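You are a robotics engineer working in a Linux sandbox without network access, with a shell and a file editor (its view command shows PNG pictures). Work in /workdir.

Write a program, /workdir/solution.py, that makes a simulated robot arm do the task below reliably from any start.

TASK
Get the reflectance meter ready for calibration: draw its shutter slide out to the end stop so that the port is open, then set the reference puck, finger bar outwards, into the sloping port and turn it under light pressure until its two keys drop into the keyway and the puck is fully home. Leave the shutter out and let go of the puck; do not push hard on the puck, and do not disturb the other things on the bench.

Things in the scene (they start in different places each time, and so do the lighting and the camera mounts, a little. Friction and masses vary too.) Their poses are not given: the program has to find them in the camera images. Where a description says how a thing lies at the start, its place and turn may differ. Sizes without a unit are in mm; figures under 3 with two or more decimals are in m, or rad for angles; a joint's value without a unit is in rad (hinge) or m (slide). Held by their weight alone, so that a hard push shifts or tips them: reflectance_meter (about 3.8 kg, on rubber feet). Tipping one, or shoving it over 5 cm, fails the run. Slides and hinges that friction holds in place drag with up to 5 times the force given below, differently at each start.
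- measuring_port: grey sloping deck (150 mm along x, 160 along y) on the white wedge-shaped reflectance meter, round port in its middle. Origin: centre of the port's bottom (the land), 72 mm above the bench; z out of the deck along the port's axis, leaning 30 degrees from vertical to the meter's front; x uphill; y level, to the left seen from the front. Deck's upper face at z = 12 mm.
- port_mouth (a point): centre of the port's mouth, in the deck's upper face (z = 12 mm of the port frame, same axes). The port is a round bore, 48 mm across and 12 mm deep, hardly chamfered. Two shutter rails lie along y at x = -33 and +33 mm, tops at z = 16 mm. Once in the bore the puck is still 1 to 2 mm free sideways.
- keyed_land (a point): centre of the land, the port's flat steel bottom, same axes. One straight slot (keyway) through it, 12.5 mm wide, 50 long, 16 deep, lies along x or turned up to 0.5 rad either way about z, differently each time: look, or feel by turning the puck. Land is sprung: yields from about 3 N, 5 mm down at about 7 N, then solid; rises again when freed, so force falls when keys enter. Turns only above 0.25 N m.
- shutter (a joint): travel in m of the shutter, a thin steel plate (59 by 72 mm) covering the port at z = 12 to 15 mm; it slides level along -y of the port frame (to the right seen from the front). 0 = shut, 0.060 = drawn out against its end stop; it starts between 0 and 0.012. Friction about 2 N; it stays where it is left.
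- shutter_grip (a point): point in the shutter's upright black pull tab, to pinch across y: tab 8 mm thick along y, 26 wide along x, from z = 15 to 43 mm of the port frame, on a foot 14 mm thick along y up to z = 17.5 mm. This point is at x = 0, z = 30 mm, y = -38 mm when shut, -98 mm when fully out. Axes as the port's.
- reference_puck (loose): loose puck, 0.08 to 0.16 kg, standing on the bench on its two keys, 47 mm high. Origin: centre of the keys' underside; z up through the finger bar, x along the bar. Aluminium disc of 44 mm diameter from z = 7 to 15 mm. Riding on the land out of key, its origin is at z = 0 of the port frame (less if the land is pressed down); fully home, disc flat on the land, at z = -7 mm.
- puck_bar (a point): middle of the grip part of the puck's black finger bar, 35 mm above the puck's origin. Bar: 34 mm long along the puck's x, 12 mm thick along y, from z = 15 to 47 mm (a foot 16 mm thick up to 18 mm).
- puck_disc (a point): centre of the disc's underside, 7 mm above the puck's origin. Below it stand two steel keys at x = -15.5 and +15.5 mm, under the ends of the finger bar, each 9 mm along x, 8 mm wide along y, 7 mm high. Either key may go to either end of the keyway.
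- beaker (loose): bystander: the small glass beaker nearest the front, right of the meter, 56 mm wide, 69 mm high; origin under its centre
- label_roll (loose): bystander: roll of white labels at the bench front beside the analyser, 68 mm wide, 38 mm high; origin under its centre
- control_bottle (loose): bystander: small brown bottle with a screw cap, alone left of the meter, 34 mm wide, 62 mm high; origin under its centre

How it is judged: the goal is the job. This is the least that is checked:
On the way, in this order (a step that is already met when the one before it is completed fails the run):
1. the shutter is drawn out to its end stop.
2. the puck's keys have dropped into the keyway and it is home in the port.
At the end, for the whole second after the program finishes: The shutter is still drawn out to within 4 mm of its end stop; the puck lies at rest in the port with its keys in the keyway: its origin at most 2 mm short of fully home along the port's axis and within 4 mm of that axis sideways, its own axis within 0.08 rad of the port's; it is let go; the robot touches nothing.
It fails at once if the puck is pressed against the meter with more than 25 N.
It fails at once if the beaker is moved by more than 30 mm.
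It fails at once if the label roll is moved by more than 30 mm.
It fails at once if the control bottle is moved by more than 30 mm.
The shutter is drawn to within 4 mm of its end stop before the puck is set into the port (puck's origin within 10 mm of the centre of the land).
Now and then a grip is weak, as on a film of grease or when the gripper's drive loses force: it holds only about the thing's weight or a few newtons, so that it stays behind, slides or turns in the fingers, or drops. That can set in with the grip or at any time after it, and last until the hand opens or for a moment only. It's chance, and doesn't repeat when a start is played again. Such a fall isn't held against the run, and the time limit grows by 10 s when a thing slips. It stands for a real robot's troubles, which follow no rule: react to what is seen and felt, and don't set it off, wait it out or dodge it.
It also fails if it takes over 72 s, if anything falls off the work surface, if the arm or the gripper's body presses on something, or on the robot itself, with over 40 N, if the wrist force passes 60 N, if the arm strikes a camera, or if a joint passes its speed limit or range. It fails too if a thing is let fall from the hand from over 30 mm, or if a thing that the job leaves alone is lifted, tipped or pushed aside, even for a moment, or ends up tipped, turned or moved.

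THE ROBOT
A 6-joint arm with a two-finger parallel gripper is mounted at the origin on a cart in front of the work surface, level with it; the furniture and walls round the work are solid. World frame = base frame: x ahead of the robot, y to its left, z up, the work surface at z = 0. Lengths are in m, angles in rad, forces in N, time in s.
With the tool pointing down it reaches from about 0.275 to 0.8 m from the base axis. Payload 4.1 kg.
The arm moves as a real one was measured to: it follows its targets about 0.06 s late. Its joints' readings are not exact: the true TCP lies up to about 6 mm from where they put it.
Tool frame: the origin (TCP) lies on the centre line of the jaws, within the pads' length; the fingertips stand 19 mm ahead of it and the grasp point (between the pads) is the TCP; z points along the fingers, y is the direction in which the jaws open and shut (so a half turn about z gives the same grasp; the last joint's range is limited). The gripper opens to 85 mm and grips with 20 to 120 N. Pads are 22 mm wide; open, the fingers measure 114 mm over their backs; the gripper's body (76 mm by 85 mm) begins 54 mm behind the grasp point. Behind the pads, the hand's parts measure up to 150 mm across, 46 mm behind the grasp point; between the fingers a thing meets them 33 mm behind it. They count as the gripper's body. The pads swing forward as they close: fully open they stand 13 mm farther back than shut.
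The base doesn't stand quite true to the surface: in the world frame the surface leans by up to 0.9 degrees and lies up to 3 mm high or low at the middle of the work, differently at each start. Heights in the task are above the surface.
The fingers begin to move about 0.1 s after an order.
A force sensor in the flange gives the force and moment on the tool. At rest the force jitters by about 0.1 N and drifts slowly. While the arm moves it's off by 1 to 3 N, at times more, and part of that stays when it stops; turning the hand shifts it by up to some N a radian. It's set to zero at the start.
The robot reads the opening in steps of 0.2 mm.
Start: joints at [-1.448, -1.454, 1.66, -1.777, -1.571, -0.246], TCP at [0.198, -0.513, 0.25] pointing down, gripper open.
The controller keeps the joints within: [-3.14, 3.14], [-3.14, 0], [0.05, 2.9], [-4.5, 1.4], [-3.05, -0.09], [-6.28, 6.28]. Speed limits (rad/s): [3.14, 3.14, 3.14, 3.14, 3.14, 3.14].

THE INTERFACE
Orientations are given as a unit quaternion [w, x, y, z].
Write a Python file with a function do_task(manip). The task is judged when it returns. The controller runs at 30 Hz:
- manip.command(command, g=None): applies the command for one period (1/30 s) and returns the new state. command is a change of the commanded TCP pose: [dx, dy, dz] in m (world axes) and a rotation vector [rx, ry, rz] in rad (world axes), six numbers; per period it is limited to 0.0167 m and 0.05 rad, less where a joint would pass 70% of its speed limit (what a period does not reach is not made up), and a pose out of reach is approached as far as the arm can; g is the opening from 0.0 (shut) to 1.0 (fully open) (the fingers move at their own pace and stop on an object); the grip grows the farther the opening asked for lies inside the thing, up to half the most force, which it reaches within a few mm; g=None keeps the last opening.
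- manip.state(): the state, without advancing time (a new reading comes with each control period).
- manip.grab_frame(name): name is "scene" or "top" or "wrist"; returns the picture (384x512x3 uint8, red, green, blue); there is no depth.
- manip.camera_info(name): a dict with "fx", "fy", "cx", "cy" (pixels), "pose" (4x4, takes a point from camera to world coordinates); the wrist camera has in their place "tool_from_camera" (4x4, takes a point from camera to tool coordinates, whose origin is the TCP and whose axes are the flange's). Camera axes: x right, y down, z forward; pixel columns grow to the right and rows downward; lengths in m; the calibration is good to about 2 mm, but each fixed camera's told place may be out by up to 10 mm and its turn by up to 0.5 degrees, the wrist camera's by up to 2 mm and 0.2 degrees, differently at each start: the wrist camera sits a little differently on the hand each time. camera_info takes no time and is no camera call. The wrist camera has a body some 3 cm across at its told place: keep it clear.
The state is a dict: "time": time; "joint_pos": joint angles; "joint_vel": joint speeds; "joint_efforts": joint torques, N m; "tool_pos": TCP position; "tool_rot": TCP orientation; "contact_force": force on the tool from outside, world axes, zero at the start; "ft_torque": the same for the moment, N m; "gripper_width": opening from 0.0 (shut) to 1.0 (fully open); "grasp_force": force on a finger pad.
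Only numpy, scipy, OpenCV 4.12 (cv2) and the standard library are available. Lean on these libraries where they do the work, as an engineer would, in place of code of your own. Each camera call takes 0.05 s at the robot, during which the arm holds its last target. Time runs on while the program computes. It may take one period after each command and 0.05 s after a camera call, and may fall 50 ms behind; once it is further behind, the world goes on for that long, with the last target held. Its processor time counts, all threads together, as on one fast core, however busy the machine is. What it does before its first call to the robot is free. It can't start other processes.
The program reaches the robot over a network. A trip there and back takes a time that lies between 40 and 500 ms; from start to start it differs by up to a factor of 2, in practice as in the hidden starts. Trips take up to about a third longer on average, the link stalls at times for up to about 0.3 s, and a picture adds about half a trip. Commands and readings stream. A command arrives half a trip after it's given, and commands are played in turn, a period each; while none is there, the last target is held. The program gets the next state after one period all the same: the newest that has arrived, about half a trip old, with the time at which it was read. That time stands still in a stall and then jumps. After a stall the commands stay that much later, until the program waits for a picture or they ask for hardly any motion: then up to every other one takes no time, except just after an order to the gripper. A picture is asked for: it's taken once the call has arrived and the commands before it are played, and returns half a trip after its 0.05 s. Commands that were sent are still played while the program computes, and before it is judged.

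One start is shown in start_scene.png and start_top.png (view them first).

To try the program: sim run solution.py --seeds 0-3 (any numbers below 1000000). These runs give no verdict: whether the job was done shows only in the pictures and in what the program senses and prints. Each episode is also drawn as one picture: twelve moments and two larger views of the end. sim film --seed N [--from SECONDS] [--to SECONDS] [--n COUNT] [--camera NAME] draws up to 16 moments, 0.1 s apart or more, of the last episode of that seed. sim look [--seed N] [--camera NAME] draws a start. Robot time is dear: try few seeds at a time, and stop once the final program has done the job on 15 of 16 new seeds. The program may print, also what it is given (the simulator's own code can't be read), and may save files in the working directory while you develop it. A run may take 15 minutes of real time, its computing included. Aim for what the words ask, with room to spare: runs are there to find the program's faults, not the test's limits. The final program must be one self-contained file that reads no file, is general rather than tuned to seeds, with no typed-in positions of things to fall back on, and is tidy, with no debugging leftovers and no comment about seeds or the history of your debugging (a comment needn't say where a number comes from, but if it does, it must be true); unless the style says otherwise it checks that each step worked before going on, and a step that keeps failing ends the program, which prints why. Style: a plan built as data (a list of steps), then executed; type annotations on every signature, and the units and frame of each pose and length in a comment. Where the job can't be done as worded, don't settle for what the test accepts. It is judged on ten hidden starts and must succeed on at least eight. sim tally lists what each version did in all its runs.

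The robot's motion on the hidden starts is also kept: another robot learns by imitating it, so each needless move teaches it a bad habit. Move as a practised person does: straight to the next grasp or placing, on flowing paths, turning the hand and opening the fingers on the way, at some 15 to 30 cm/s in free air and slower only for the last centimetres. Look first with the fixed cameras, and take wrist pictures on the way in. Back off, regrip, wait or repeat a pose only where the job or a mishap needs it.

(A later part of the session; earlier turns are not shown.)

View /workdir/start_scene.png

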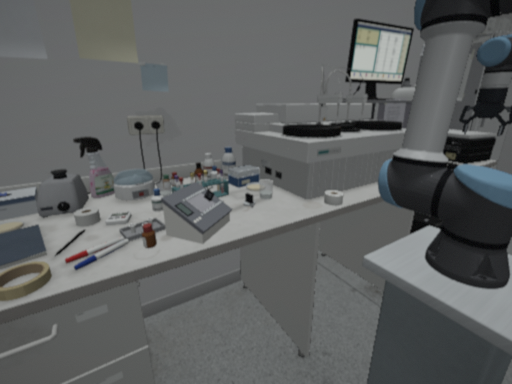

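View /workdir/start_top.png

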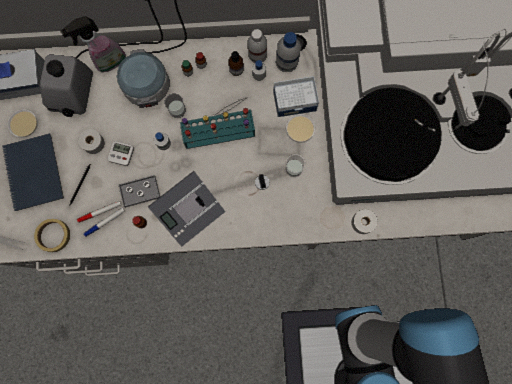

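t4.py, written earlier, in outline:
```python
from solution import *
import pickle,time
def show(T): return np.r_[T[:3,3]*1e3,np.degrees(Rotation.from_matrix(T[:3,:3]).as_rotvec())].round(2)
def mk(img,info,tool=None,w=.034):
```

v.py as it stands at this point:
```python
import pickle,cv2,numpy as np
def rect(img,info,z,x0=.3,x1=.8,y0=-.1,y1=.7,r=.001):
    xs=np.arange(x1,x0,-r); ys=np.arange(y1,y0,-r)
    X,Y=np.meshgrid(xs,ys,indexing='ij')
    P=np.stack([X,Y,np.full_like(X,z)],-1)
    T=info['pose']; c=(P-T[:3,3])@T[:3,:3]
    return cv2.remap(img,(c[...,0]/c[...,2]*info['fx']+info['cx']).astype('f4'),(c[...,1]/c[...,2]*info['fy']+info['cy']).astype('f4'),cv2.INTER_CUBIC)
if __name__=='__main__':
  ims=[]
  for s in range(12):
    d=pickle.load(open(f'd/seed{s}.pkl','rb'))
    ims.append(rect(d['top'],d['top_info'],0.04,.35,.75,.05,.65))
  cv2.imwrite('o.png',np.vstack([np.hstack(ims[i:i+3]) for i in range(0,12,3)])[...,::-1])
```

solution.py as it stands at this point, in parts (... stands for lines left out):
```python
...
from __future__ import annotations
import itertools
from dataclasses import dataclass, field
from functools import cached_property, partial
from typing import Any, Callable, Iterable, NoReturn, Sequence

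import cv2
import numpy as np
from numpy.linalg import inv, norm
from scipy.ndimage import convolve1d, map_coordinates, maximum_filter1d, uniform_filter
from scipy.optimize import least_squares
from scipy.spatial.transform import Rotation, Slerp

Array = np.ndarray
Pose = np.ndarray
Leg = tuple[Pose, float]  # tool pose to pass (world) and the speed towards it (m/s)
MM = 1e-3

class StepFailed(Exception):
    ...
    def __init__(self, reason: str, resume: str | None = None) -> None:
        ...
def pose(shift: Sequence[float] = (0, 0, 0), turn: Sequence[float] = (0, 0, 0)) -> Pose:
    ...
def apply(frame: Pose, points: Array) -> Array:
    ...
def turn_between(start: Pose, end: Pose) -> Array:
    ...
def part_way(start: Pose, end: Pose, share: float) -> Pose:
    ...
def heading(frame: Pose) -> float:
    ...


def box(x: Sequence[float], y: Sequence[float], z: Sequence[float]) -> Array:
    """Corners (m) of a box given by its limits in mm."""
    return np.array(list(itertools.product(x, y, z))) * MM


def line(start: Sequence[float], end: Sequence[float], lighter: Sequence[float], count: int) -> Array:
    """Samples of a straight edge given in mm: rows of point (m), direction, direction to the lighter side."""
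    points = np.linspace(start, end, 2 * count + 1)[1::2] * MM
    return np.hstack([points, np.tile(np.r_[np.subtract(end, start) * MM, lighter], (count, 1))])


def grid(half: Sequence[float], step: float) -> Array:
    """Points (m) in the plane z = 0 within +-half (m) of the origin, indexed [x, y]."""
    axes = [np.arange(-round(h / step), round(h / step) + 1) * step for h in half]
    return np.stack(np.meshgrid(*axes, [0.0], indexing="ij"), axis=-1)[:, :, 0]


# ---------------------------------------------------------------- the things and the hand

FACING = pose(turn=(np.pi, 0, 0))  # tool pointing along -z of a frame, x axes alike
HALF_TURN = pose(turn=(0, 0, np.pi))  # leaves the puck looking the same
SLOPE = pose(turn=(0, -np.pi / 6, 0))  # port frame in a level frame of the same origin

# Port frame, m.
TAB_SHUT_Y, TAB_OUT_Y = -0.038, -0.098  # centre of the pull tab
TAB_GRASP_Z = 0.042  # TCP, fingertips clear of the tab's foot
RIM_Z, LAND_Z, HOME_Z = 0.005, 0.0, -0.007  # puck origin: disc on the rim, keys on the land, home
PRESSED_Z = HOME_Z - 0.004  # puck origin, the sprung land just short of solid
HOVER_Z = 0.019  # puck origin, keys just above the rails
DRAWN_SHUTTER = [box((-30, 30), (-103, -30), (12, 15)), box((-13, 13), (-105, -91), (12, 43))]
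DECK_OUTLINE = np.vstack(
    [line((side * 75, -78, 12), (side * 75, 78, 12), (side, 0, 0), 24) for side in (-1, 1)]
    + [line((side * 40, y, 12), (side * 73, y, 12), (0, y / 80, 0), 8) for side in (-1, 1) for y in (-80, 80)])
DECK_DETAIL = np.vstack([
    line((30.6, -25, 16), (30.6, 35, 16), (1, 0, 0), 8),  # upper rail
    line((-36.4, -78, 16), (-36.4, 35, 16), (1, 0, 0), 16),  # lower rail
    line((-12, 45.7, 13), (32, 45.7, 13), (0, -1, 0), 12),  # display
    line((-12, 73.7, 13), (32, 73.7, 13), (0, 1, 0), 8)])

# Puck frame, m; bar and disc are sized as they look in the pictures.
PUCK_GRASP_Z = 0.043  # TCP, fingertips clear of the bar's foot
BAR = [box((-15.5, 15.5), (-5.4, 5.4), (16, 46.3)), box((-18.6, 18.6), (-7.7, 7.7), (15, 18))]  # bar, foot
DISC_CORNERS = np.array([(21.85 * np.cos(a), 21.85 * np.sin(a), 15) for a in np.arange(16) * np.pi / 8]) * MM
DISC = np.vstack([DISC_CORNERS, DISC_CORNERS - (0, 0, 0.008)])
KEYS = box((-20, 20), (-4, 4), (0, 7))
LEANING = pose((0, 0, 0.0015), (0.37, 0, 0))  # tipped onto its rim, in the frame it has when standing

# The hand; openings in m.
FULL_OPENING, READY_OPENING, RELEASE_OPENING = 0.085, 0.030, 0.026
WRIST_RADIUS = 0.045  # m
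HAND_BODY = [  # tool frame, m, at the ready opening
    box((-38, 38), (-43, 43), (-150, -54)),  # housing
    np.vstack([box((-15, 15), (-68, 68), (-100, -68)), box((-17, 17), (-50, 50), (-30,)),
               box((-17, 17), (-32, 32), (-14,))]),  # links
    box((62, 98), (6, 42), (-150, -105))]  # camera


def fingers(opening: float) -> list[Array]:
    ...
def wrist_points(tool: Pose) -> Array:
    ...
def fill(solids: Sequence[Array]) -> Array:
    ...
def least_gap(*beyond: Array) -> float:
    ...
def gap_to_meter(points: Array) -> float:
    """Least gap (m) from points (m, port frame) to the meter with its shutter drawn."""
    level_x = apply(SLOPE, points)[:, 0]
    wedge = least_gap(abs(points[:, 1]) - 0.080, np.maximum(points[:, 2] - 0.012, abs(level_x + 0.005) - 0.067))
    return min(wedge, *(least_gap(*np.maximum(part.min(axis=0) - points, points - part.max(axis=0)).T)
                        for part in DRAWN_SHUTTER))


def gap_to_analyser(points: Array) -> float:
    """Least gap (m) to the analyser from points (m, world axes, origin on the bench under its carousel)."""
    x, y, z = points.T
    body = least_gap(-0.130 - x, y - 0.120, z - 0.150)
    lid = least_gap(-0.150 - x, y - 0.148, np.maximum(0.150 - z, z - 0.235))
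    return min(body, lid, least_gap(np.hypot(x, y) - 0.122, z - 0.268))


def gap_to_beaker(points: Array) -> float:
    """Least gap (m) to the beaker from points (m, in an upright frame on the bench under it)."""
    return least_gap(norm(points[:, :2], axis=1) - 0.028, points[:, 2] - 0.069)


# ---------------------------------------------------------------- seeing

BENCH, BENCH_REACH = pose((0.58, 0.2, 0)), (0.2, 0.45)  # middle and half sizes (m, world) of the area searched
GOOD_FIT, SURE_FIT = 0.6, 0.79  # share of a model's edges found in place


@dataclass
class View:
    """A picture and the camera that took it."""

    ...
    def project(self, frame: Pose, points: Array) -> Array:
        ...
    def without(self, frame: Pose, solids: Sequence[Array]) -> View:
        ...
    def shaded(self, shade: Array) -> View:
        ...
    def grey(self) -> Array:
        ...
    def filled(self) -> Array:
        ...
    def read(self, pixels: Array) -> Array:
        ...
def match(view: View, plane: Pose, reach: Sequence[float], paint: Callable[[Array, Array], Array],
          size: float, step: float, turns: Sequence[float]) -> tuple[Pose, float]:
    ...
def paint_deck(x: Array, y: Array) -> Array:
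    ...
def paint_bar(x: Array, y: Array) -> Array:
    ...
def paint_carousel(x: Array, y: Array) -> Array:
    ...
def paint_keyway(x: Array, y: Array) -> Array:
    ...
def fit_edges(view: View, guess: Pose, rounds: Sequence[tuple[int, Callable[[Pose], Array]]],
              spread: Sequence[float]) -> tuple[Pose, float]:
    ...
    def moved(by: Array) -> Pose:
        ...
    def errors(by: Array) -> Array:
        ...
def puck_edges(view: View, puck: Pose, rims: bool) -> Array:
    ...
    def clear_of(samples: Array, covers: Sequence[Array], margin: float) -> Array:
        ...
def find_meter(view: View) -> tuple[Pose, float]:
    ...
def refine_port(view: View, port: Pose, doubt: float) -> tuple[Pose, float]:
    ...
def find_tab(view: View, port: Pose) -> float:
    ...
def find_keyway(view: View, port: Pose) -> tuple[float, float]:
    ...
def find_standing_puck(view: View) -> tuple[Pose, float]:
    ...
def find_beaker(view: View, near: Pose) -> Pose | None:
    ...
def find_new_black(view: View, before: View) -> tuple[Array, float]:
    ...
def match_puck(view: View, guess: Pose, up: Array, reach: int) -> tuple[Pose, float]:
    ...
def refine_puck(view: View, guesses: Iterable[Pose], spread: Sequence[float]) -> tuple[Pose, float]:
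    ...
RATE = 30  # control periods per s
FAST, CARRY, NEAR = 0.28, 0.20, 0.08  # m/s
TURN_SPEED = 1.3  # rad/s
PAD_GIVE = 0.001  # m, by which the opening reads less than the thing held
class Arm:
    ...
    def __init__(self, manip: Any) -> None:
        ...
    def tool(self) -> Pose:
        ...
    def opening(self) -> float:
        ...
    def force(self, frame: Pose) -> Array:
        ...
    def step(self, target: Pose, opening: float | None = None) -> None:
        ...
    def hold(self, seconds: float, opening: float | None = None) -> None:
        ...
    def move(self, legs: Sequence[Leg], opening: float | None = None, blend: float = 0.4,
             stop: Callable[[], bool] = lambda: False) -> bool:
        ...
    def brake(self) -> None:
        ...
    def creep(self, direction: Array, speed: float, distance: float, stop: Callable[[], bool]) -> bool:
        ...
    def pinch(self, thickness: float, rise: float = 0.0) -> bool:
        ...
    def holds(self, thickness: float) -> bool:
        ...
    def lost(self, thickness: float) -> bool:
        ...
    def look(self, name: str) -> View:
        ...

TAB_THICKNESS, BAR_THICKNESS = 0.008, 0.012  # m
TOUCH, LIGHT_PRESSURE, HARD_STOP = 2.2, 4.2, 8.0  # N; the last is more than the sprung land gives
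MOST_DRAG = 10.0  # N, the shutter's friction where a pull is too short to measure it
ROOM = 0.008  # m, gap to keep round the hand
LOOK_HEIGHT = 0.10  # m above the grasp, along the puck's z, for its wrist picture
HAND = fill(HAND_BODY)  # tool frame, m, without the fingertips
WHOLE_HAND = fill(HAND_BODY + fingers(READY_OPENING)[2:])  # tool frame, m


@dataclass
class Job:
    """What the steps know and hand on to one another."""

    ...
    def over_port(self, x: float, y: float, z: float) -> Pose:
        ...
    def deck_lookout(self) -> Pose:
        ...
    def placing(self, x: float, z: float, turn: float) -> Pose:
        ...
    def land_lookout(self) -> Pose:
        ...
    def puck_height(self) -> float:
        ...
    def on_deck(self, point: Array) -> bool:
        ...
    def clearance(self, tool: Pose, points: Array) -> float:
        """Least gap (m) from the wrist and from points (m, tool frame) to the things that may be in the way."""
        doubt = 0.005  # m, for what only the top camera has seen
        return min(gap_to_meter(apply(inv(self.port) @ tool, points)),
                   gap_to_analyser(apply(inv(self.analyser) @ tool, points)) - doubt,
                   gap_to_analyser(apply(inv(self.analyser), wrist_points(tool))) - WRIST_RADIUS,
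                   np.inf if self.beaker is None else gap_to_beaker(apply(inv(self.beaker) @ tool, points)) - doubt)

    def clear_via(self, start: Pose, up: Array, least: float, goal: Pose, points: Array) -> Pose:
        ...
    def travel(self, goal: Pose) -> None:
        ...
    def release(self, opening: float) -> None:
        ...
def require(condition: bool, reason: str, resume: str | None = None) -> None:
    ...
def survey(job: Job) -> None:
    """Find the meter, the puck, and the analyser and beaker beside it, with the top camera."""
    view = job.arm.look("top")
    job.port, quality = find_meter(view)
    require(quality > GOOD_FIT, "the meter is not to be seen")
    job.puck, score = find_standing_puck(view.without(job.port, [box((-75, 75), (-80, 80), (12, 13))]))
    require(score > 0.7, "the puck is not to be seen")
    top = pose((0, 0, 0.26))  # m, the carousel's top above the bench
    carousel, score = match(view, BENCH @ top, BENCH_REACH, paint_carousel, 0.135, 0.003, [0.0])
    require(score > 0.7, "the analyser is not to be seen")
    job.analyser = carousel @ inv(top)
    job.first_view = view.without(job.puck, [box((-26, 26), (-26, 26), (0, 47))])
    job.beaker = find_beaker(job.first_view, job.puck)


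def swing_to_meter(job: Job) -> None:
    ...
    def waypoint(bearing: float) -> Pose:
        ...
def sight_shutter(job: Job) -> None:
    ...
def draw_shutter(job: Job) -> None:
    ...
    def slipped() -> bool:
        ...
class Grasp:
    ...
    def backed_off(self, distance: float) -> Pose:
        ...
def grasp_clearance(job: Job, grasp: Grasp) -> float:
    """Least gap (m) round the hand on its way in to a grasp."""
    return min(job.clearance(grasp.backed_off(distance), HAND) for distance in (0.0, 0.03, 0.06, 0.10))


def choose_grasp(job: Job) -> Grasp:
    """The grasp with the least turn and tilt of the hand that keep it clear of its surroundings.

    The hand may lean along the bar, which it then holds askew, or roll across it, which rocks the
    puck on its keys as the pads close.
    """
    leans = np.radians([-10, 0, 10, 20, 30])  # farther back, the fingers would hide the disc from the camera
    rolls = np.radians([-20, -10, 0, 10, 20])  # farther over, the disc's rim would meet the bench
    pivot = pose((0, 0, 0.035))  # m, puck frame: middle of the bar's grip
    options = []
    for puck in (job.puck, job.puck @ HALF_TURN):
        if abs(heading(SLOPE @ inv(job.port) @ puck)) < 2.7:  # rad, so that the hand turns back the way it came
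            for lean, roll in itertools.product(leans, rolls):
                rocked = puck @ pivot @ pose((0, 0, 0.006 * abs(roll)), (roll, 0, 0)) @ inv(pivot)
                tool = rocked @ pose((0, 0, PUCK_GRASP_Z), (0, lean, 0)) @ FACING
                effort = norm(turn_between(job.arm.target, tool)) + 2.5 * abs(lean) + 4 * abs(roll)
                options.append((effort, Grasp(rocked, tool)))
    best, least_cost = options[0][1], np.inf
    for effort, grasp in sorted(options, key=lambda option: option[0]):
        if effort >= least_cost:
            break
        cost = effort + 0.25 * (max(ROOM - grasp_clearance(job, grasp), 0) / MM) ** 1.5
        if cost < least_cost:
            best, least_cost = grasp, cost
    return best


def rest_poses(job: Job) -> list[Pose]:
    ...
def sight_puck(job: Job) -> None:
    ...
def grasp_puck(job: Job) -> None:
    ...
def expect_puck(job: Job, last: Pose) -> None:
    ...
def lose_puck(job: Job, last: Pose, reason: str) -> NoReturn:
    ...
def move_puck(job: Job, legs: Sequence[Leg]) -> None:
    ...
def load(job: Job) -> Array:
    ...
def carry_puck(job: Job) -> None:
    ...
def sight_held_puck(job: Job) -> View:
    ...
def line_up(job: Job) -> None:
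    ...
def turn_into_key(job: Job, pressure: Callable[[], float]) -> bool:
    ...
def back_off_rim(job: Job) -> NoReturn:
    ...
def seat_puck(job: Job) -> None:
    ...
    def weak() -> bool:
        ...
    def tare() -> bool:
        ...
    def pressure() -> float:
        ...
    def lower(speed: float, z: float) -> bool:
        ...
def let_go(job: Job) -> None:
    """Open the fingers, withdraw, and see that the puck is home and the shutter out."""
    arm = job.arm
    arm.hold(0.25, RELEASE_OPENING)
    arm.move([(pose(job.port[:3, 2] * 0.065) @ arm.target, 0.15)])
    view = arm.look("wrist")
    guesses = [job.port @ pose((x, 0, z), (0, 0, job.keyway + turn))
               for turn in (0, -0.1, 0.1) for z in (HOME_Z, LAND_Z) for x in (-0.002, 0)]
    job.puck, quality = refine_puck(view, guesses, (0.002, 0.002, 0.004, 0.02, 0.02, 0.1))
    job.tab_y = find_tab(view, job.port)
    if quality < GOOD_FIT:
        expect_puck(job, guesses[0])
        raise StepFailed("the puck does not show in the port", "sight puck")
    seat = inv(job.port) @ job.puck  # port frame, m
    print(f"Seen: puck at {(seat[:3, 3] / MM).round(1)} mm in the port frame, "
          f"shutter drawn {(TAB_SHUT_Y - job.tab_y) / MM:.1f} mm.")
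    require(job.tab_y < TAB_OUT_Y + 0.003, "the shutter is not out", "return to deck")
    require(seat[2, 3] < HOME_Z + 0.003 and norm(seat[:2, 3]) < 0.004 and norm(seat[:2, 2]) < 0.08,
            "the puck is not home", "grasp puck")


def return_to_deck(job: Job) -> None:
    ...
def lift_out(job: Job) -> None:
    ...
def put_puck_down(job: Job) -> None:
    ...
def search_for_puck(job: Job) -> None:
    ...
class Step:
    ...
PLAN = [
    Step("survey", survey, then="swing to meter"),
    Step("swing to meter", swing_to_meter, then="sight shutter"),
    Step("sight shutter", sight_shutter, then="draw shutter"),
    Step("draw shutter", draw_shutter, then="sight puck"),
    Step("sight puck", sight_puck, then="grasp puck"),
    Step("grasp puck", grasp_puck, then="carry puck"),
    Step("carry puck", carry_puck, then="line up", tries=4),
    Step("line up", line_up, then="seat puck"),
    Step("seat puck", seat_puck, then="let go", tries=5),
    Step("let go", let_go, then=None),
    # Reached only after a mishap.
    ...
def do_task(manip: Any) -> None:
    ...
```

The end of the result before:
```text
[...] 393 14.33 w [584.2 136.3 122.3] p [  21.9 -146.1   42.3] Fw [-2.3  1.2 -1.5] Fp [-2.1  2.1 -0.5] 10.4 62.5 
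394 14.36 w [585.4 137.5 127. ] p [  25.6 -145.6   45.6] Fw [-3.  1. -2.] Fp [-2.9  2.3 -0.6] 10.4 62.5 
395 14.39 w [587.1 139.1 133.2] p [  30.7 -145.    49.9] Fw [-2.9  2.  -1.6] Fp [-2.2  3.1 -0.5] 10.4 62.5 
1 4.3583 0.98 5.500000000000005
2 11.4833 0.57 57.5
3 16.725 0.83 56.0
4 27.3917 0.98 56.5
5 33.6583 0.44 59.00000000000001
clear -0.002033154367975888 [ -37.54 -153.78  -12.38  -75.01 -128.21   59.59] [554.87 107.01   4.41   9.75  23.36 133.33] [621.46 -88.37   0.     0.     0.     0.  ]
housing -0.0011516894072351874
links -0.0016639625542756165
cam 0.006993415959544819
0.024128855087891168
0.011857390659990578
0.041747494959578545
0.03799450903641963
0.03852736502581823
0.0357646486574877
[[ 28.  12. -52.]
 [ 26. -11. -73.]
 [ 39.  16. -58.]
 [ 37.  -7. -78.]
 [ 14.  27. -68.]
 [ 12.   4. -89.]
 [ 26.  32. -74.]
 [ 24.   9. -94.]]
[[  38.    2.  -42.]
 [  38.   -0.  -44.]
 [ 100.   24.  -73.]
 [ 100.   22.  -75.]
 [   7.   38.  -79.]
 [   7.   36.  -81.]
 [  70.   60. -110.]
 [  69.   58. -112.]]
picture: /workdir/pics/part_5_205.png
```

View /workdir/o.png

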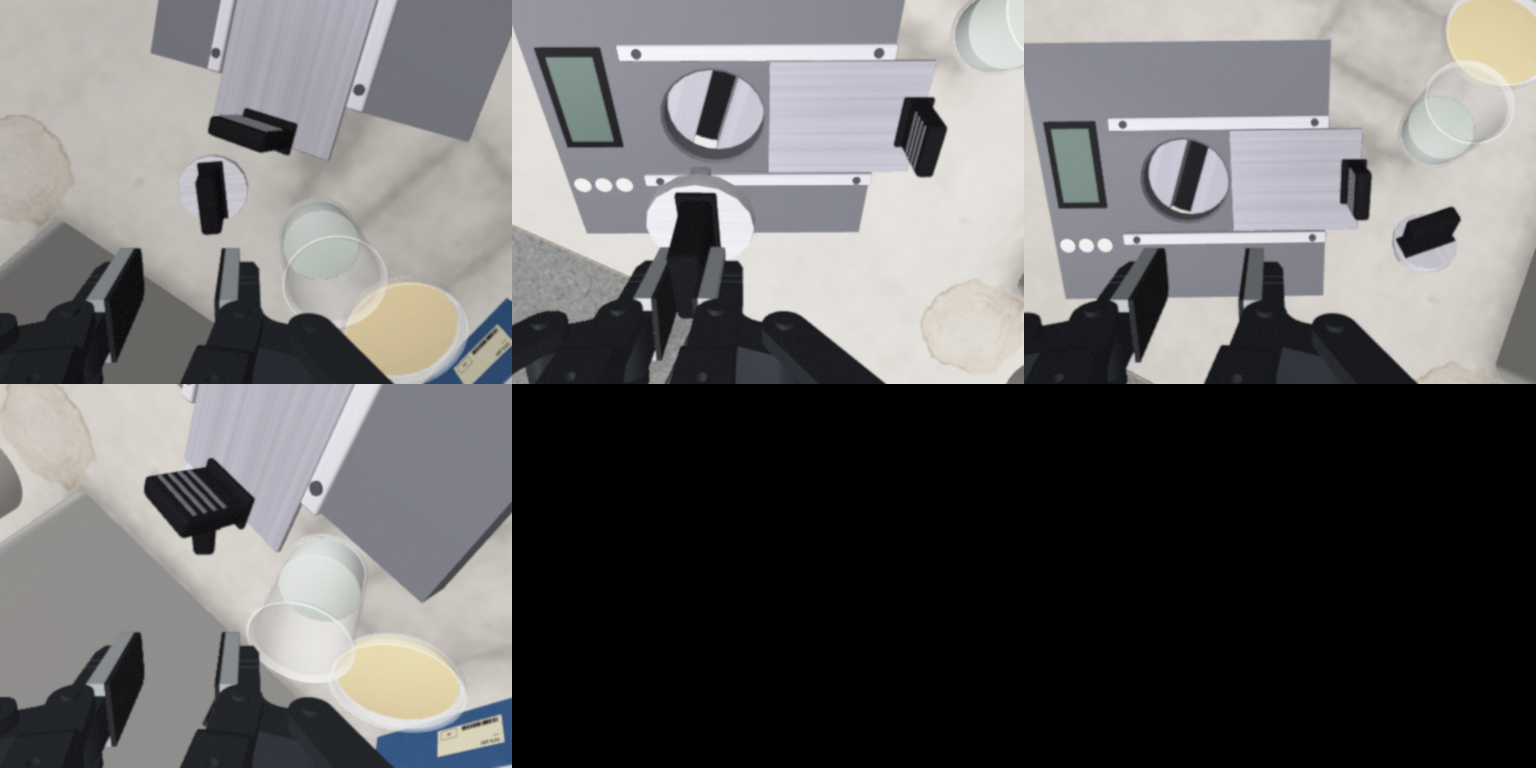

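```bash
cd /workdir && cat > c205.py <<'E'
import pickle
from t4 import *
R=pickle.load(open('d/r251822_0.pkl','rb'))
def tl(s): return pose(s['tool_pos'],Rotation.from_quat(s['tool_rot'],scalar_first=True).as_rotvec())
P=R['steps'][3][2]
for i in (352,363):
    T=tl(R['log'][i][0]); print(show(inv(P)@T), show(T)); print((apply(inv(T)@P,DRAWN_SHUTTER[1])*1e3).round().tolist()); print((apply(inv(T)@P,DRAWN_SHUTTER[0])*1e3).round().tolist())
s0=R['log'][350][0]
for i in (353,354,355,357,363):
    s=R['log'][i][0]; T=tl(s); print(i,T[:3,:3].T@(np.array(s['contact_force'])-s0['contact_force']),T[:3,:3].T@(np.array(s['ft_torque'])-s0['ft_torque']))
print(show(inv(R['views'][2]['tool'])@R['views'][2]['cam']))
print([ (s[0],show(s[2])) for s in R['steps'][:6]])
E
python c205.py
```

View /workdir/pics/part_5_205.png

```text
[ -27.9  -152.49   -4.03  -75.01 -128.21   59.6 ] [568.36 120.42  56.88  58.44 154.41 -37.85]
[[32.0, 12.0, -40.0], [30.0, -11.0, -61.0], [44.0, 16.0, -46.0], [42.0, -7.0, -66.0], [19.0, 27.0, -56.0], [17.0, 4.0, -76.0], [31.0, 32.0, -62.0], [29.0, 9.0, -82.0]]
[[42.0, 2.0, -30.0], [42.0, -0.0, -32.0], [105.0, 24.0, -61.0], [105.0, 22.0, -63.0], [12.0, 38.0, -67.0], [11.0, 36.0, -69.0], [74.0, 60.0, -97.0], [74.0, 58.0, -99.0]]
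[ -36.74 -154.64  -12.    -75.13 -128.28   59.69] [566.07 116.79  45.57  58.49 154.25 -37.81]
[[29.0, 12.0, -51.0], [27.0, -11.0, -72.0], [41.0, 16.0, -57.0], [38.0, -7.0, -78.0], [15.0, 27.0, -67.0], [13.0, 4.0, -88.0], [27.0, 32.0, -73.0], [25.0, 9.0, -94.0]]
[[39.0, 2.0, -42.0], [39.0, -0.0, -44.0], [101.0, 24.0, -73.0], [101.0, 22.0, -75.0], [8.0, 38.0, -79.0], [8.0, 36.0, -81.0], [71.0, 60.0, -109.0], [70.0, 58.0, -111.0]]
353 [-6.43  3.5  -6.3 ] [-0.68 -1.09  0.13]
354 [-13.09   6.03 -12.67] [-1.26 -2.12  0.25]
355 [-11.76   2.01  -1.15] [-0.34 -2.11  0.14]
357 [-10.17   0.01   1.07] [ 0.   -1.7   0.06]
363 [-10.7    0.26  -0.97] [-0.04 -1.83  0.11]
[  79.74   23.9  -122.96  -14.24  -14.24   89.26]
[('survey', array([524.21, 264.45,  72.35,   6.65, -29.49,  24.83])), ('swing to meter', array([524.21, 264.45,  72.35,   6.65, -29.49,  24.83])), ('sight shutter', array([520.67, 267.08,  73.11,   6.45, -29.64,  25.77])), ('draw shutter', array([520.67, 267.08,  73.11,   6.45, -29.64,  25.77])), ('sight puck', array([520.67, 267.08,  73.11,   6.45, -29.64,  25.77])), ('grasp puck', array([520.67, 267.08,  73.11,   6.45, -29.64,  25.77]))]
```

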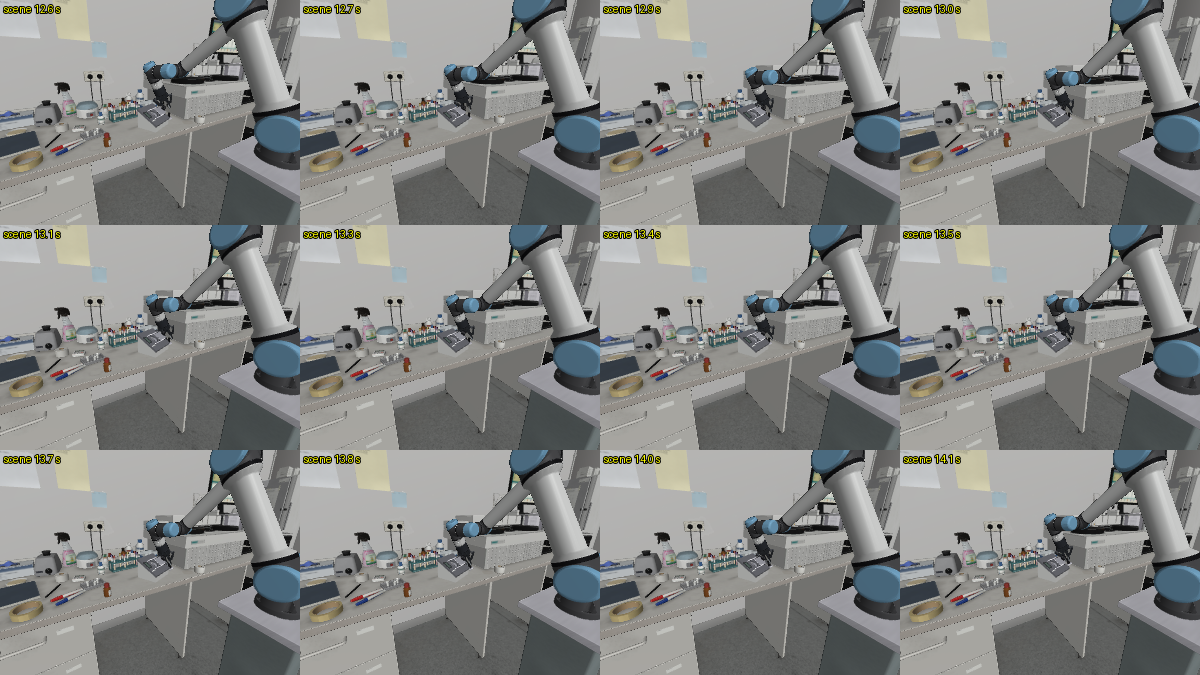

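```bash
cd /workdir && cat >> c205.py <<'E'
print('shutter pull')
i0,i1=R['steps'][3][1],R['steps'][4][1]; s0=R['log'][i0+25][0]
for i in range(i1-16,i1-4,2):
    s=R['log'][i][0]; T=tl(s); print(i,T[:3,:3].T@(np.array(s['contact_force'])-s0['contact_force']),T[:3,:3].T@(np.array(s['ft_torque'])-s0['ft_torque']))
E
python c205.py | tail -7; sim film --seed 205 --from 12.9 --to 13.4 --n 4 --camera top;  sim film --seed 205 --from 12.9 --to 13.4 --n 4 --camera wrist
```

```text
shutter pull
208 [-4.65 -8.46 -3.91] [ 2.44 -0.93 -0.07]
210 [-4.97 -8.29 -4.08] [ 2.43 -0.92 -0.08]
212 [-4.63 -8.41 -4.11] [ 2.44 -0.93 -0.07]
214 [ -4.37 -11.83  -3.79] [ 3.29 -0.84 -0.08]
216 [ -3.92 -14.09  -3.74] [ 3.82 -0.75 -0.08]
218 [ -2.8  -14.84  -1.45] [ 4.   -0.37 -0.15]
picture: /workdir/pics/part_6_205.png
picture: /workdir/pics/part_7_205.png
```

```bash
cd /workdir && ls lk | head -3; ls lk | wc -l; sim look --seed 3000 --camera top; sim look --help | head -20
```

```text
2000.png
2001.png
2002.png
80
picture: /workdir/pics/look_85.png
usage: sim look [-h] [--seed SEED] [--camera CAMERA]

options:
  -h, --help       show this help message and exit
  --seed SEED
  --camera CAMERA
```

```bash
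cd /workdir && python -c "
import cv2; print(cv2.imread('pics/look_85.png').shape, cv2.imread('lk/2000.png').shape)"; time (for s in $(seq 3000 3119); do p=$(sim look --seed $s --camera top | awk '{print $2}'); mv $p lk/$s.png; done); p=$(sim look --seed 205 --camera top | awk '{print $2}'); mv $p lk/0205.png; ls lk | wc -l
```

```bash
cd /workdir && cp solution.py v14.py && python - <<'E'
s=open('solution.py').read()
def rep(a,b):
    global s
    assert s.count(a)==1,a
    s=s.replace(a,b)
rep('''from scipy.spatial.transform''','''from scipy.spatial import ConvexHull
from scipy.spatial.transform''')
rep('''def line(start''','''def ring(x: float, y: float, z: Sequence[float], count: int) -> Array:
    """Corners (m) round ellipses with half axes x and y at heights z, all given in mm."""
    angles = np.arange(count) * 2 * np.pi / count
    return np.array([(x * np.cos(angle), y * np.sin(angle), level) for level in z for angle in angles]) * MM


def line(start''')
rep('''DISC_CORNERS = np.array([(21.85 * np.cos(a), 21.85 * np.sin(a), 15) for a in np.arange(16) * np.pi / 8]) * MM
DISC = np.vstack([DISC_CORNERS, DISC_CORNERS - (0, 0, 0.008)])
''','''DISC = ring(21.85, 21.85, (15, 7), 16)
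DISC_CORNERS = DISC[:16]  # upper rim
''')
rep('''    box((-38, 38), (-43, 43), (-150, -54)),  # housing
''','''    np.vstack([ring(40, 45, (-150, -100), 8), box((-28, 28), (-43, 43), (-68,))]),  # housing
''')
rep('''def gap_to_analyser(''','''def gap_to_hand(points: Array) -> float:
    """Least gap (m, negative inside) from points (m, tool frame) to the faces of the hand's body."""
    return min(float((points @ faces[:, :3].T + faces[:, 3]).max(axis=1).min()) for faces in HAND_FACES)


def gap_to_analyser(''')
rep('''    box((62, 98), (6, 42), (-150, -105))]  # camera
''','''    box((62, 98), (6, 42), (-150, -105))]  # camera
HAND_FACES = [ConvexHull(solid).equations for solid in HAND_BODY]
''')
rep('''WHOLE_HAND = fill''','''SHUTTER = fill(DRAWN_SHUTTER)  # port frame, m
WHOLE_HAND = fill''')
rep('''                   gap_to_analyser(apply(inv(self.analyser) @ tool, points)) - doubt,
''','''                   gap_to_hand(apply(inv(tool) @ self.port, SHUTTER)),  # thin enough to slip between the points
                   gap_to_analyser(apply(inv(self.analyser) @ tool, points)) - doubt,
''')
open('solution.py','w').write(s)
E
cat > lk3.py <<'E'
from t4 import *
import glob,os
class A: pass
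if not os.path.exists('starts.pkl'):
    D=[pickle.load(open(f'd/seed{s}.pkl','rb'))['top_info'] for s in range(12)]
    T=np.eye(4); T[:3,3]=np.mean([d['pose'][:3,3] for d in D],0); T[:3,:3]=Rotation.from_matrix([d['pose'][:3,:3] for d in D]).mean().as_matrix(); info=dict(D[0],pose=T)
    S=[]
    for f in sorted(glob.glob('lk/*.png')):
        v=mk(cv2.imread(f)[...,::-1].copy(),info); a=A(); a.look=lambda n:v; j=Job(a)
        try: survey(j)
        except StepFailed as e: print(f,e); continue
        S.append((int(f[3:7]),j.port,j.puck,j.analyser,j.beaker))
    R=pickle.load(open('d/r251822_0.pkl','rb')); a=A(); j=Job(a); d=R['views'][0]; a.look=lambda n:View(d['img'],d['lens'],d['cam'],np.zeros((384,512),np.uint8)); survey(j)
    sh=pose((R['steps'][3][2]-j.port)[:3,3]*(1,1,0)); S.append((-205,R['steps'][4][2],R['steps'][4][4],sh@j.analyser,sh@j.beaker))
    pickle.dump(S,open('starts.pkl','wb'))
R=[]
for n,port,puck,an,be in pickle.load(open('starts.pkl','rb')):
    a=A(); j=Job(a,port=port,puck=puck,analyser=an,beaker=be); a.target=j.over_port(0,-.1,.042); t=time.time(); g=choose_grasp(j); t=time.time()-t; h=inv(g.tool)@g.puck
    T=[g.backed_off(d) for d in (0,.03,.06,.1)]
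    gm=min(min(gap_to_meter(apply(inv(port)@x,HAND)),gap_to_hand(apply(inv(x)@port,SHUTTER))) for x in T); ga=min(gap_to_analyser(apply(inv(an)@x,HAND)) for x in T); gw=min(gap_to_analyser(apply(inv(an),wrist_points(x)))-WRIST_RADIUS for x in T)
    gb=1 if be is None else min(gap_to_beaker(apply(inv(be)@x,HAND)) for x in T)
    cam=apply(T[3],np.array([.08,.024,-.123])); vis=min(gap_to_meter(apply(inv(port),np.linspace(cam,apply(puck,np.array([0,0,z])),60))) for z in (.015,.045))
    R.append([n,*(inv(port)@puck)[:2,3]*1e3,(puck-an)[1,3]*1e3,np.degrees(heading(SLOPE@inv(port)@g.tool)),show(FACING@h)[4],np.degrees(np.arccos(g.puck[2,2])),grasp_clearance(j,g)*1e3,gm*1e3,ga*1e3,gw*1e3,gb*1e3,vis*1e3,t*1e3])
R=np.array(R); print(len(R),'seed px py dy head lean roll gap meter ana wrist beaker vis ms'); print(R[np.argsort(R[:,7])][:16].round()); print(R[np.argsort(R[:,12])][:8].round()); print(R[:,-1].max())
u,c=np.unique(R[:,5:7].round()+0,axis=0,return_counts=True); print(np.c_[u,c].tolist())
E
python lk3.py
```

```text
(384, 512, 3) (384, 512, 3)
201

real	4m3.863s
user	0m3.528s
sys	0m1.012s
```

```text
lk/3026.png the meter is not to be seen
201 seed px py dy head lean roll gap meter ana wrist beaker vis ms
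[[-205.  -62. -154.  204.  109.  -10.    0.   -2.   -2.    5.   13.    7.   10.  119.]
 [3039.  -19. -138.  298.   36.    0.   20.   -1.   -1.   69.   -0.   29.   49.  122.]
 [ 205.  -60. -156.  205.  105.  -10.    0.   -0.   -0.   11.   17.    7.   10.  120.]
 [3085.  -52. -126.  365. -134.  -30.   10.    0.    0.   76.   41. 1000.   28.  102.]
 [3092.  -86. -134.  367.  -61.  -20.   10.    4.    4.   67.   13. 1000.   46.  100.]
 [2013. -106. -154.  257.  -40.   10.    0.    4.    4.   41.   11.   19.   72.   47.]
 [2040. -141. -235.  188.  -42.   10.   20.    5.   55.   10.   36.   57.  142.   91.]
 [3044.  -93. -162.  260.  -37.   10.   10.    6.   16.   11.   19.   28.   72.   43.]
 [3054. -270. -231.  169.   57.    0.   10.    7.  136.   12.   45. 1000.  213.   14.]
 [2021. -103. -126.  313.  -31.   10.    0.    7.    7.   98.   19.   54.   47.   12.]
 [3080.  -96. -212.  264.    4.   10.    0.    7.   42.   41.   21.   12.  114.    6.]
 [3053. -165. -132.  169.  116.  -30.    0.    7.   42.   12.   52.   81.   88.   88.]
 [3093. -163. -300.  203.   22.    0.   10.    7.  118.   12.   28.   43.  193.   13.]
 [2031. -111. -196.  210.   -6.   -0.   10.    7.   30.   12.   16.   15.   91.   13.]
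 [3027.  -75. -164.  265.   20.   10.   10.    7.   15.   59.    9.   12.   46.   23.]
 [3094.  -70. -171.  204.   20.   10.   20.    7.    9.   12.   34.   28.   37.   40.]]
[[ 205.  -60. -156.  205.  105.  -10.    0.   -0.   -0.   11.   17.    7.   10.  120.]
 [-205.  -62. -154.  204.  109.  -10.    0.   -2.   -2.    5.   13.    7.   10.  119.]
 [2034.  -79. -150.  352.   60.   -0.    0.   21.   21.  165.   27. 1000.   24.    5.]
 [3085.  -52. -126.  365. -134.  -30.   10.    0.    0.   76.   41. 1000.   28.  102.]
 [2020. -140.   16.  393.  -15.    0.    0.   23.   23.  176.   69. 1000.   35.    3.]
 [2016. -143.  -22.  371.   12.   -0.    0.   28.   28.  161.   56. 1000.   36.    4.]
 [3025. -117. -129.  199.   79.  -10.    0.    8.    8.   28.   24.   17.   37.   14.]
 [3094.  -70. -171.  204.   20.   10.   20.    7.    9.   12.   34.   28.   37.   40.]]
121.50454521179199
[[-30.0, 0.0, 4.0], [-30.0, 10.0, 2.0], [-30.0, 20.0, 2.0], [-20.0, 0.0, 4.0], [-20.0, 10.0, 2.0], [-10.0, 0.0, 11.0], [-10.0, 10.0, 3.0], [-10.0, 20.0, 1.0], [0.0, 0.0, 134.0], [0.0, 10.0, 12.0], [0.0, 20.0, 9.0], [10.0, 0.0, 6.0], [10.0, 10.0, 5.0], [10.0, 20.0, 6.0]]
```

```bash
cd /workdir && python - <<'E'
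s=open('solution.py').read()
def rep(a,b):
    global s
    assert s.count(a)==1,a
    s=s.replace(a,b)
rep('''    The hand may lean along the bar, which it then holds askew, or roll across it, which rocks the
    puck on its keys as the pads close.
''','''    The hand may shift or lean along the bar, which it then holds askew, or roll across it, which
    rocks the puck on its keys as the pads close.
''')
rep('''    leans = np.radians''','''    shifts = (-0.006, 0.0, 0.006)  # m; farther out, the pads would overhang the bar
    leans = np.radians''')
rep("for lean, roll in itertools.product(leans, rolls):","for shift, lean, roll in itertools.product(shifts, leans, rolls):")
rep("pose((0, 0, PUCK_GRASP_Z), (0, lean, 0))","pose((shift, 0, PUCK_GRASP_Z), (0, lean, 0))")
rep("+ 2.5 * abs(lean) + 4 * abs(roll)","+ 40 * abs(shift) + 2.5 * abs(lean) + 4 * abs(roll)")
open('solution.py','w').write(s)
E
python lk3.py; python - <<'E'
from t4 import *
D=[pickle.load(open(f'd/seed{s}.pkl','rb'))['top_info'] for s in range(12)]
T=np.eye(4); T[:3,3]=np.mean([d['pose'][:3,3] for d in D],0); T[:3,:3]=Rotation.from_matrix([d['pose'][:3,:3] for d in D]).mean().as_matrix(); info=dict(D[0],pose=T)
v=mk(cv2.imread('lk/3026.png')[...,::-1].copy(),info); P,q=find_meter(v); print(show(P),q); cv2.imwrite('o.png',draw(v,P,DECK_OUTLINE,2)[...,::-1])
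import glob
Q=[(round(find_meter(mk(cv2.imread(f)[...,::-1].copy(),info))[1],2),f) for f in glob.glob('lk/*.png')]; print(sorted(Q)[:12])
E
```

View /workdir/o.png

```text
201 seed px py dy head lean roll gap meter ana wrist beaker vis ms
[[-205.  -62. -154.  204.  109.  -10.    0.   -2.   -2.    5.   13.    7.   10.  345.]
 [3039.  -19. -138.  298.   36.    0.   20.   -0.    1.   64.   -0.   23.   49.  336.]
 [ 205.  -60. -156.  205.  105.    0.    0.    1.    8.    6.   17.    6.   17.  350.]
 [3085.  -52. -126.  365. -140.  -30.    0.    5.    5.   63.   17. 1000.   31.  279.]
 [2048. -111. -123.  280.  -31.   -0.   10.    6.    6.   79.   16.   18.   38.  103.]
 [2013. -106. -154.  257.  -40.   10.    0.    6.    6.   41.   15.   25.   72.   54.]
 [3092.  -86. -134.  367.  -64.  -20.    0.    7.    7.   91.   26. 1000.   46.   99.]
 [3054. -270. -231.  169.   57.    0.   10.    7.  136.   12.   45. 1000.  213.   37.]
 [3044.  -93. -162.  260.  -37.   10.   10.    7.   17.   12.   24.   34.   72.   84.]
 [3080.  -96. -212.  264.    4.   10.    0.    7.   42.   41.   21.   12.  114.   19.]
 [2031. -111. -196.  210.   -6.   -0.   10.    7.   30.   12.   16.   15.   91.   40.]
 [3027.  -75. -164.  265.   20.   10.   10.    7.   15.   59.    9.   12.   46.   50.]
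 [2055.  -92. -130.  352.  127.  -30.   10.    7.    7.  111.   16.   34.   34.  309.]
 [2040. -141. -235.  188.  -42.   10.   20.    7.   55.   12.   40.   63.  141.  170.]
 [3094.  -70. -171.  204.   20.   10.   20.    7.    9.   12.   34.   28.   37.   96.]
 [2067. -129. -201.  257.   71.   -0.    0.    7.   32.   76.   17.   12.   85.   16.]]
[[-205.  -62. -154.  204.  109.  -10.    0.   -2.   -2.    5.   13.    7.   10.  345.]
 [ 205.  -60. -156.  205.  105.    0.    0.    1.    8.    6.   17.    6.   17.  350.]
 [2034.  -79. -150.  352.   60.   -0.    0.   21.   21.  165.   27. 1000.   24.   12.]
 [3085.  -52. -126.  365. -140.  -30.    0.    5.    5.   63.   17. 1000.   31.  279.]
 [2055.  -92. -130.  352.  127.  -30.   10.    7.    7.  111.   16.   34.   34.  309.]
 [2020. -140.   16.  393.  -15.    0.    0.   23.   23.  176.   69. 1000.   35.    7.]
 [2016. -143.  -22.  371.   12.   -0.    0.   28.   28.  161.   56. 1000.   36.    7.]
 [3094.  -70. -171.  204.   20.   10.   20.    7.    9.   12.   34.   28.   37.   96.]]
349.5519161224365
[[-30.0, 0.0, 2.0], [-30.0, 10.0, 2.0], [-30.0, 20.0, 1.0], [-20.0, 0.0, 5.0], [-20.0, 10.0, 1.0], [-10.0, 0.0, 10.0], [-10.0, 10.0, 2.0], [-10.0, 20.0, 1.0], [0.0, 0.0, 142.0], [0.0, 10.0, 13.0], [0.0, 20.0, 10.0], [10.0, 0.0, 3.0], [10.0, 10.0, 5.0], [10.0, 20.0, 4.0]]
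[580.77 248.82  72.37   8.1  -29.26  30.24] 0.6
[(np.float64(0.6), 'lk/3026.png'), (np.float64(0.65), 'lk/2059.png'), (np.float64(0.68), 'lk/2069.png'), (np.float64(0.69), 'lk/0205.png'), (np.float64(0.69), 'lk/2043.png'), (np.float64(0.69), 'lk/2062.png'), (np.float64(0.7), 'lk/2007.png'), (np.float64(0.7), 'lk/2010.png'), (np.float64(0.7), 'lk/2020.png'), (np.float64(0.7), 'lk/2021.png'), (np.float64(0.7), 'lk/2034.png'), (np.float64(0.7), 'lk/2035.png')]
```

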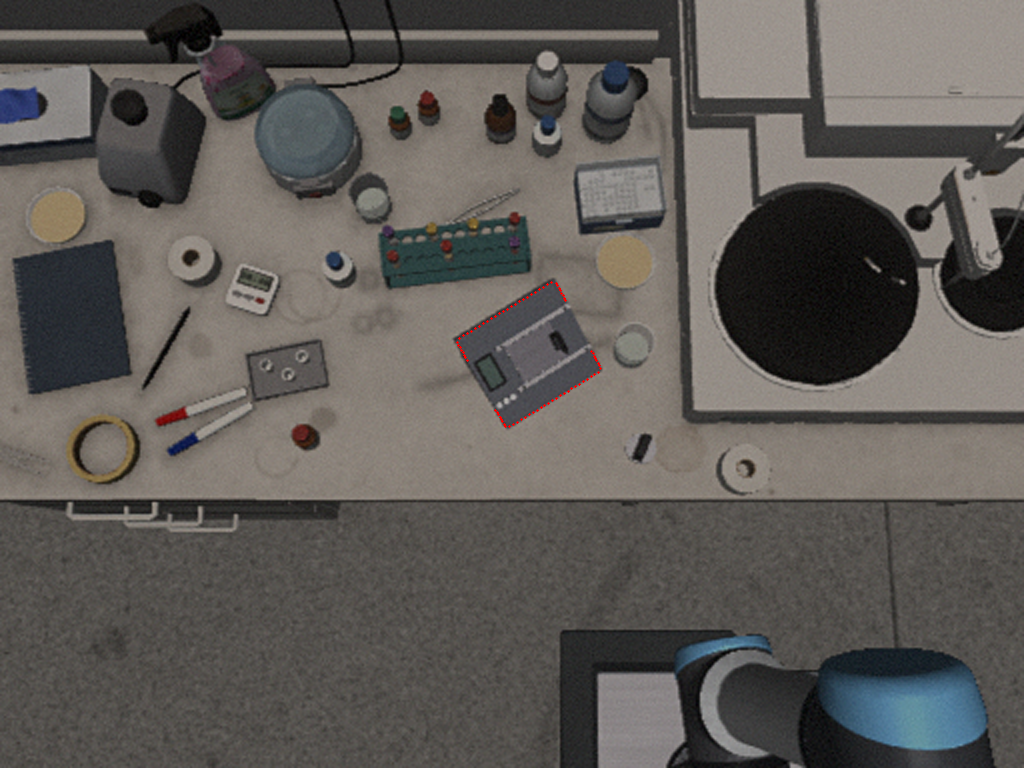

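```bash
cd /workdir && python - <<'E'
s=open('solution.py').read()
def rep(a,b):
    global s
    assert s.count(a)==1,a
    s=s.replace(a,b)
rep('''require(quality > GOOD_FIT, "the meter is not to be seen")''','''require(quality > ROUGH_FIT, "the meter is not to be seen")''')
rep("GOOD_FIT, SURE_FIT = 0.6, 0.79","ROUGH_FIT, GOOD_FIT, SURE_FIT = 0.45, 0.6, 0.79")
rep('''    require(seat[2, 3] < HOME_Z + 0.003 and norm(seat[:2, 3]) < 0.004 and norm(seat[:2, 2]) < 0.08,
            "the puck is not home", "grasp puck")''','''    sunk = seat[2, 3] < LAND_Z - 0.003  # a puck is either home or riding on the land
    require(sunk and norm(seat[:2, 3]) < 0.004 and norm(seat[:2, 2]) < 0.08, "the puck is not home", "grasp puck")''')
open('solution.py','w').write(s)
E
awk 'length>120' solution.py; cat solution.py wrap.txt > dev.py; sim run dev.py --seeds 205,3039,3085 | grep -vE 'printed|survey' | cut -c1-200
```

```text
seed 205: ran (23.64 s, 0.93 s of it while the program computed)
  peaks (forces smoothed over 0.04 s; joint_speed as a share of its limit): {'wrist_N': 15.65, 'joint_speed': 0.53}
      0.2 swing to meter  q[] dF [3.1 4.8 2.2] 
      3.9 sight shutter   q[0.99] dF [0. 0. 0.] 
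      4.4 draw shutter    q[] dF [ 3.8 16.1  5.6] 
      8.2 sight puck      q[0.92] dF [1.8 1.3 1.8] puck [563.4 115.5   0.1   0.   -0.1 134.9] in port [ -62.1 -154.3  -49.9   28.7   19.8  105.7]
     11.5 grasp puck      q[] dF [0.9 1.5 1.9] 
     13.5 carry puck      q[] dF [2.4 2.1 3.2] 
     16.1 line up         q[0.91, 1.0] dF [0.8 0.8 2.2] held [  7.1   0.9 -41.6   0.   -9.4  -0.1] key -0.32 puck [ -0.4   0.   20.1   0.    0.1 -18.3]
     17.3 seat puck       q[0.96, 0.88] dF [1.  0.6 4.1] held [  6.7   0.9 -42.    0.   -9.   -0.2] key -0.32 puck [ -0.1   0.   -6.9   0.    0.  -18.3]
    Seen: puck at [-2.5 -0.9 -6.2] mm in the port frame, shutter drawn 60.0 mm.
     20.7 let go          q[0.9] dF [2.3 0.9 4.8] puck [523.4 266.   67.3  11.7 -28.4   6.2] in port [ -2.5  -0.9  -6.2   0.2  -0.6 -20.2]
    Done: the shutter is out and the puck is home.
    rec r251822_1
seed 3039: ran (22.07 s, 0.85 s of it while the program computed)
  peaks (forces smoothed over 0.04 s; joint_speed as a share of its limit): {'wrist_N': 16.62, 'joint_speed': 0.56}
      0.1 swing to meter  q[] dF [3.2 4.  2.8] 
      3.9 sight shutter   q[0.98] dF [0. 0. 0.] 
      4.3 draw shutter    q[] dF [ 5.3 16.4  7.5] 
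      8.0 sight puck      q[0.95] dF [2.5 1.8 2. ] puck [574.9 217.3   0.3   0.1   0.   62.3] in port [ -16.9 -141.4  -72.4   10.5   28.8   36.2]
     10.0 grasp puck      q[] dF [6.3 4.6 7.1] 
     12.1 carry puck      q[] dF [2.9 2.3 2. ] 
     14.6 line up         q[0.92, 1.0] dF [1.7 0.6 1.1] held [ -1.2  -0.  -51.9  -0.    0.9   0. ] key -0.40 puck [ -0.2  -0.   19.2  -0.    0.  -22.9]
     15.9 seat puck       q[0.92, 0.97] dF [0.8 0.7 3.4] held [ -1.7   0.1 -52.4  -0.1   1.8  -0.1] key -0.40 puck [ -0.1  -0.   -7.2  -0.    0.  -22.9]
    Seen: puck at [-2.3 -0.2 -6.8] mm in the port frame, shutter drawn 60.5 mm.
     19.3 let go          q[0.92] dF [1.8 1.  4.7] puck [497.2 336.8  62.9  11.4 -28.5   2.1] in port [ -2.3  -0.2  -6.8  -0.3  -0.3 -23. ]
    Done: the shutter is out and the puck is home.
    rec r242729_0
seed 3085: stopped at 34.42 s: the force at the wrist passed 60 N (34.42 s, 2.06 s of it while the program computed)
  peaks (forces smoothed over 0.04 s; joint_speed as a share of its limit): {'wrist_N': 61.29, 'joint_speed': 0.42}
      0.1 swing to meter  q[] dF [3.  2.8 1.8] 
      4.2 sight shutter   q[0.97] dF [0. 0. 0.] 
      4.4 draw shutter    q[] dF [ 5.  12.2  6. ] 
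      7.8 sight puck      q[0.88] dF [1.7 1.6 1.6] puck [544.1 278.1   1.8  -0.1  -0.1  74.3] in port [ -47.3 -125.3  -55.7   11.4   28.5   40.9]
     10.9 grasp puck      q[] dF [10.6  3.9 39.5] 
     12.8 carry puck      q[] dF [ 8.3  4.3 14.9] 
    rec r262713_0
     15.8 line up         q[0.42, 0.43, 0.35, 0.26, 0.27, 0.97] dF [0. 0. 0.] held [ 16.9   0.  -43.8  -0.  -30.6   0. ] key 0.00 puck [-21.1   0.1  51.6  -0.1  -0.5   0.8]
    16.0 s, line up: the shutter is not out
     16.0 put puck down   q[] dF [ 4.9  2.7 12.7] 
    24.2 s, put puck down: the shutter has to be drawn again
     24.2 return to deck  q[] dF [2.  1.6 1.6] 
     27.0 sight shutter   q[1.0] dF [0. 0. 0.] 
     27.2 draw shutter    q[] dF [ 1.9 18.3  4.6] 
     30.5 sight puck      q[0.89] dF [1.7 1.2 1.2] puck [551.8 277.1   0.6  -0.1  -0.1  74.3] in port [ -40.5 -130.   -60.6   11.5   28.6   41.6]
     33.5 grasp puck      q[] dF [0.7 0.8 2.2] 
seed 205 drawn, picture: /workdir/pics/film_98_205.png
seed 3039 drawn, picture: /workdir/pics/film_98_3039.png
seed 3085 drawn, picture: /workdir/pics/film_98_3085.png
3 run
```

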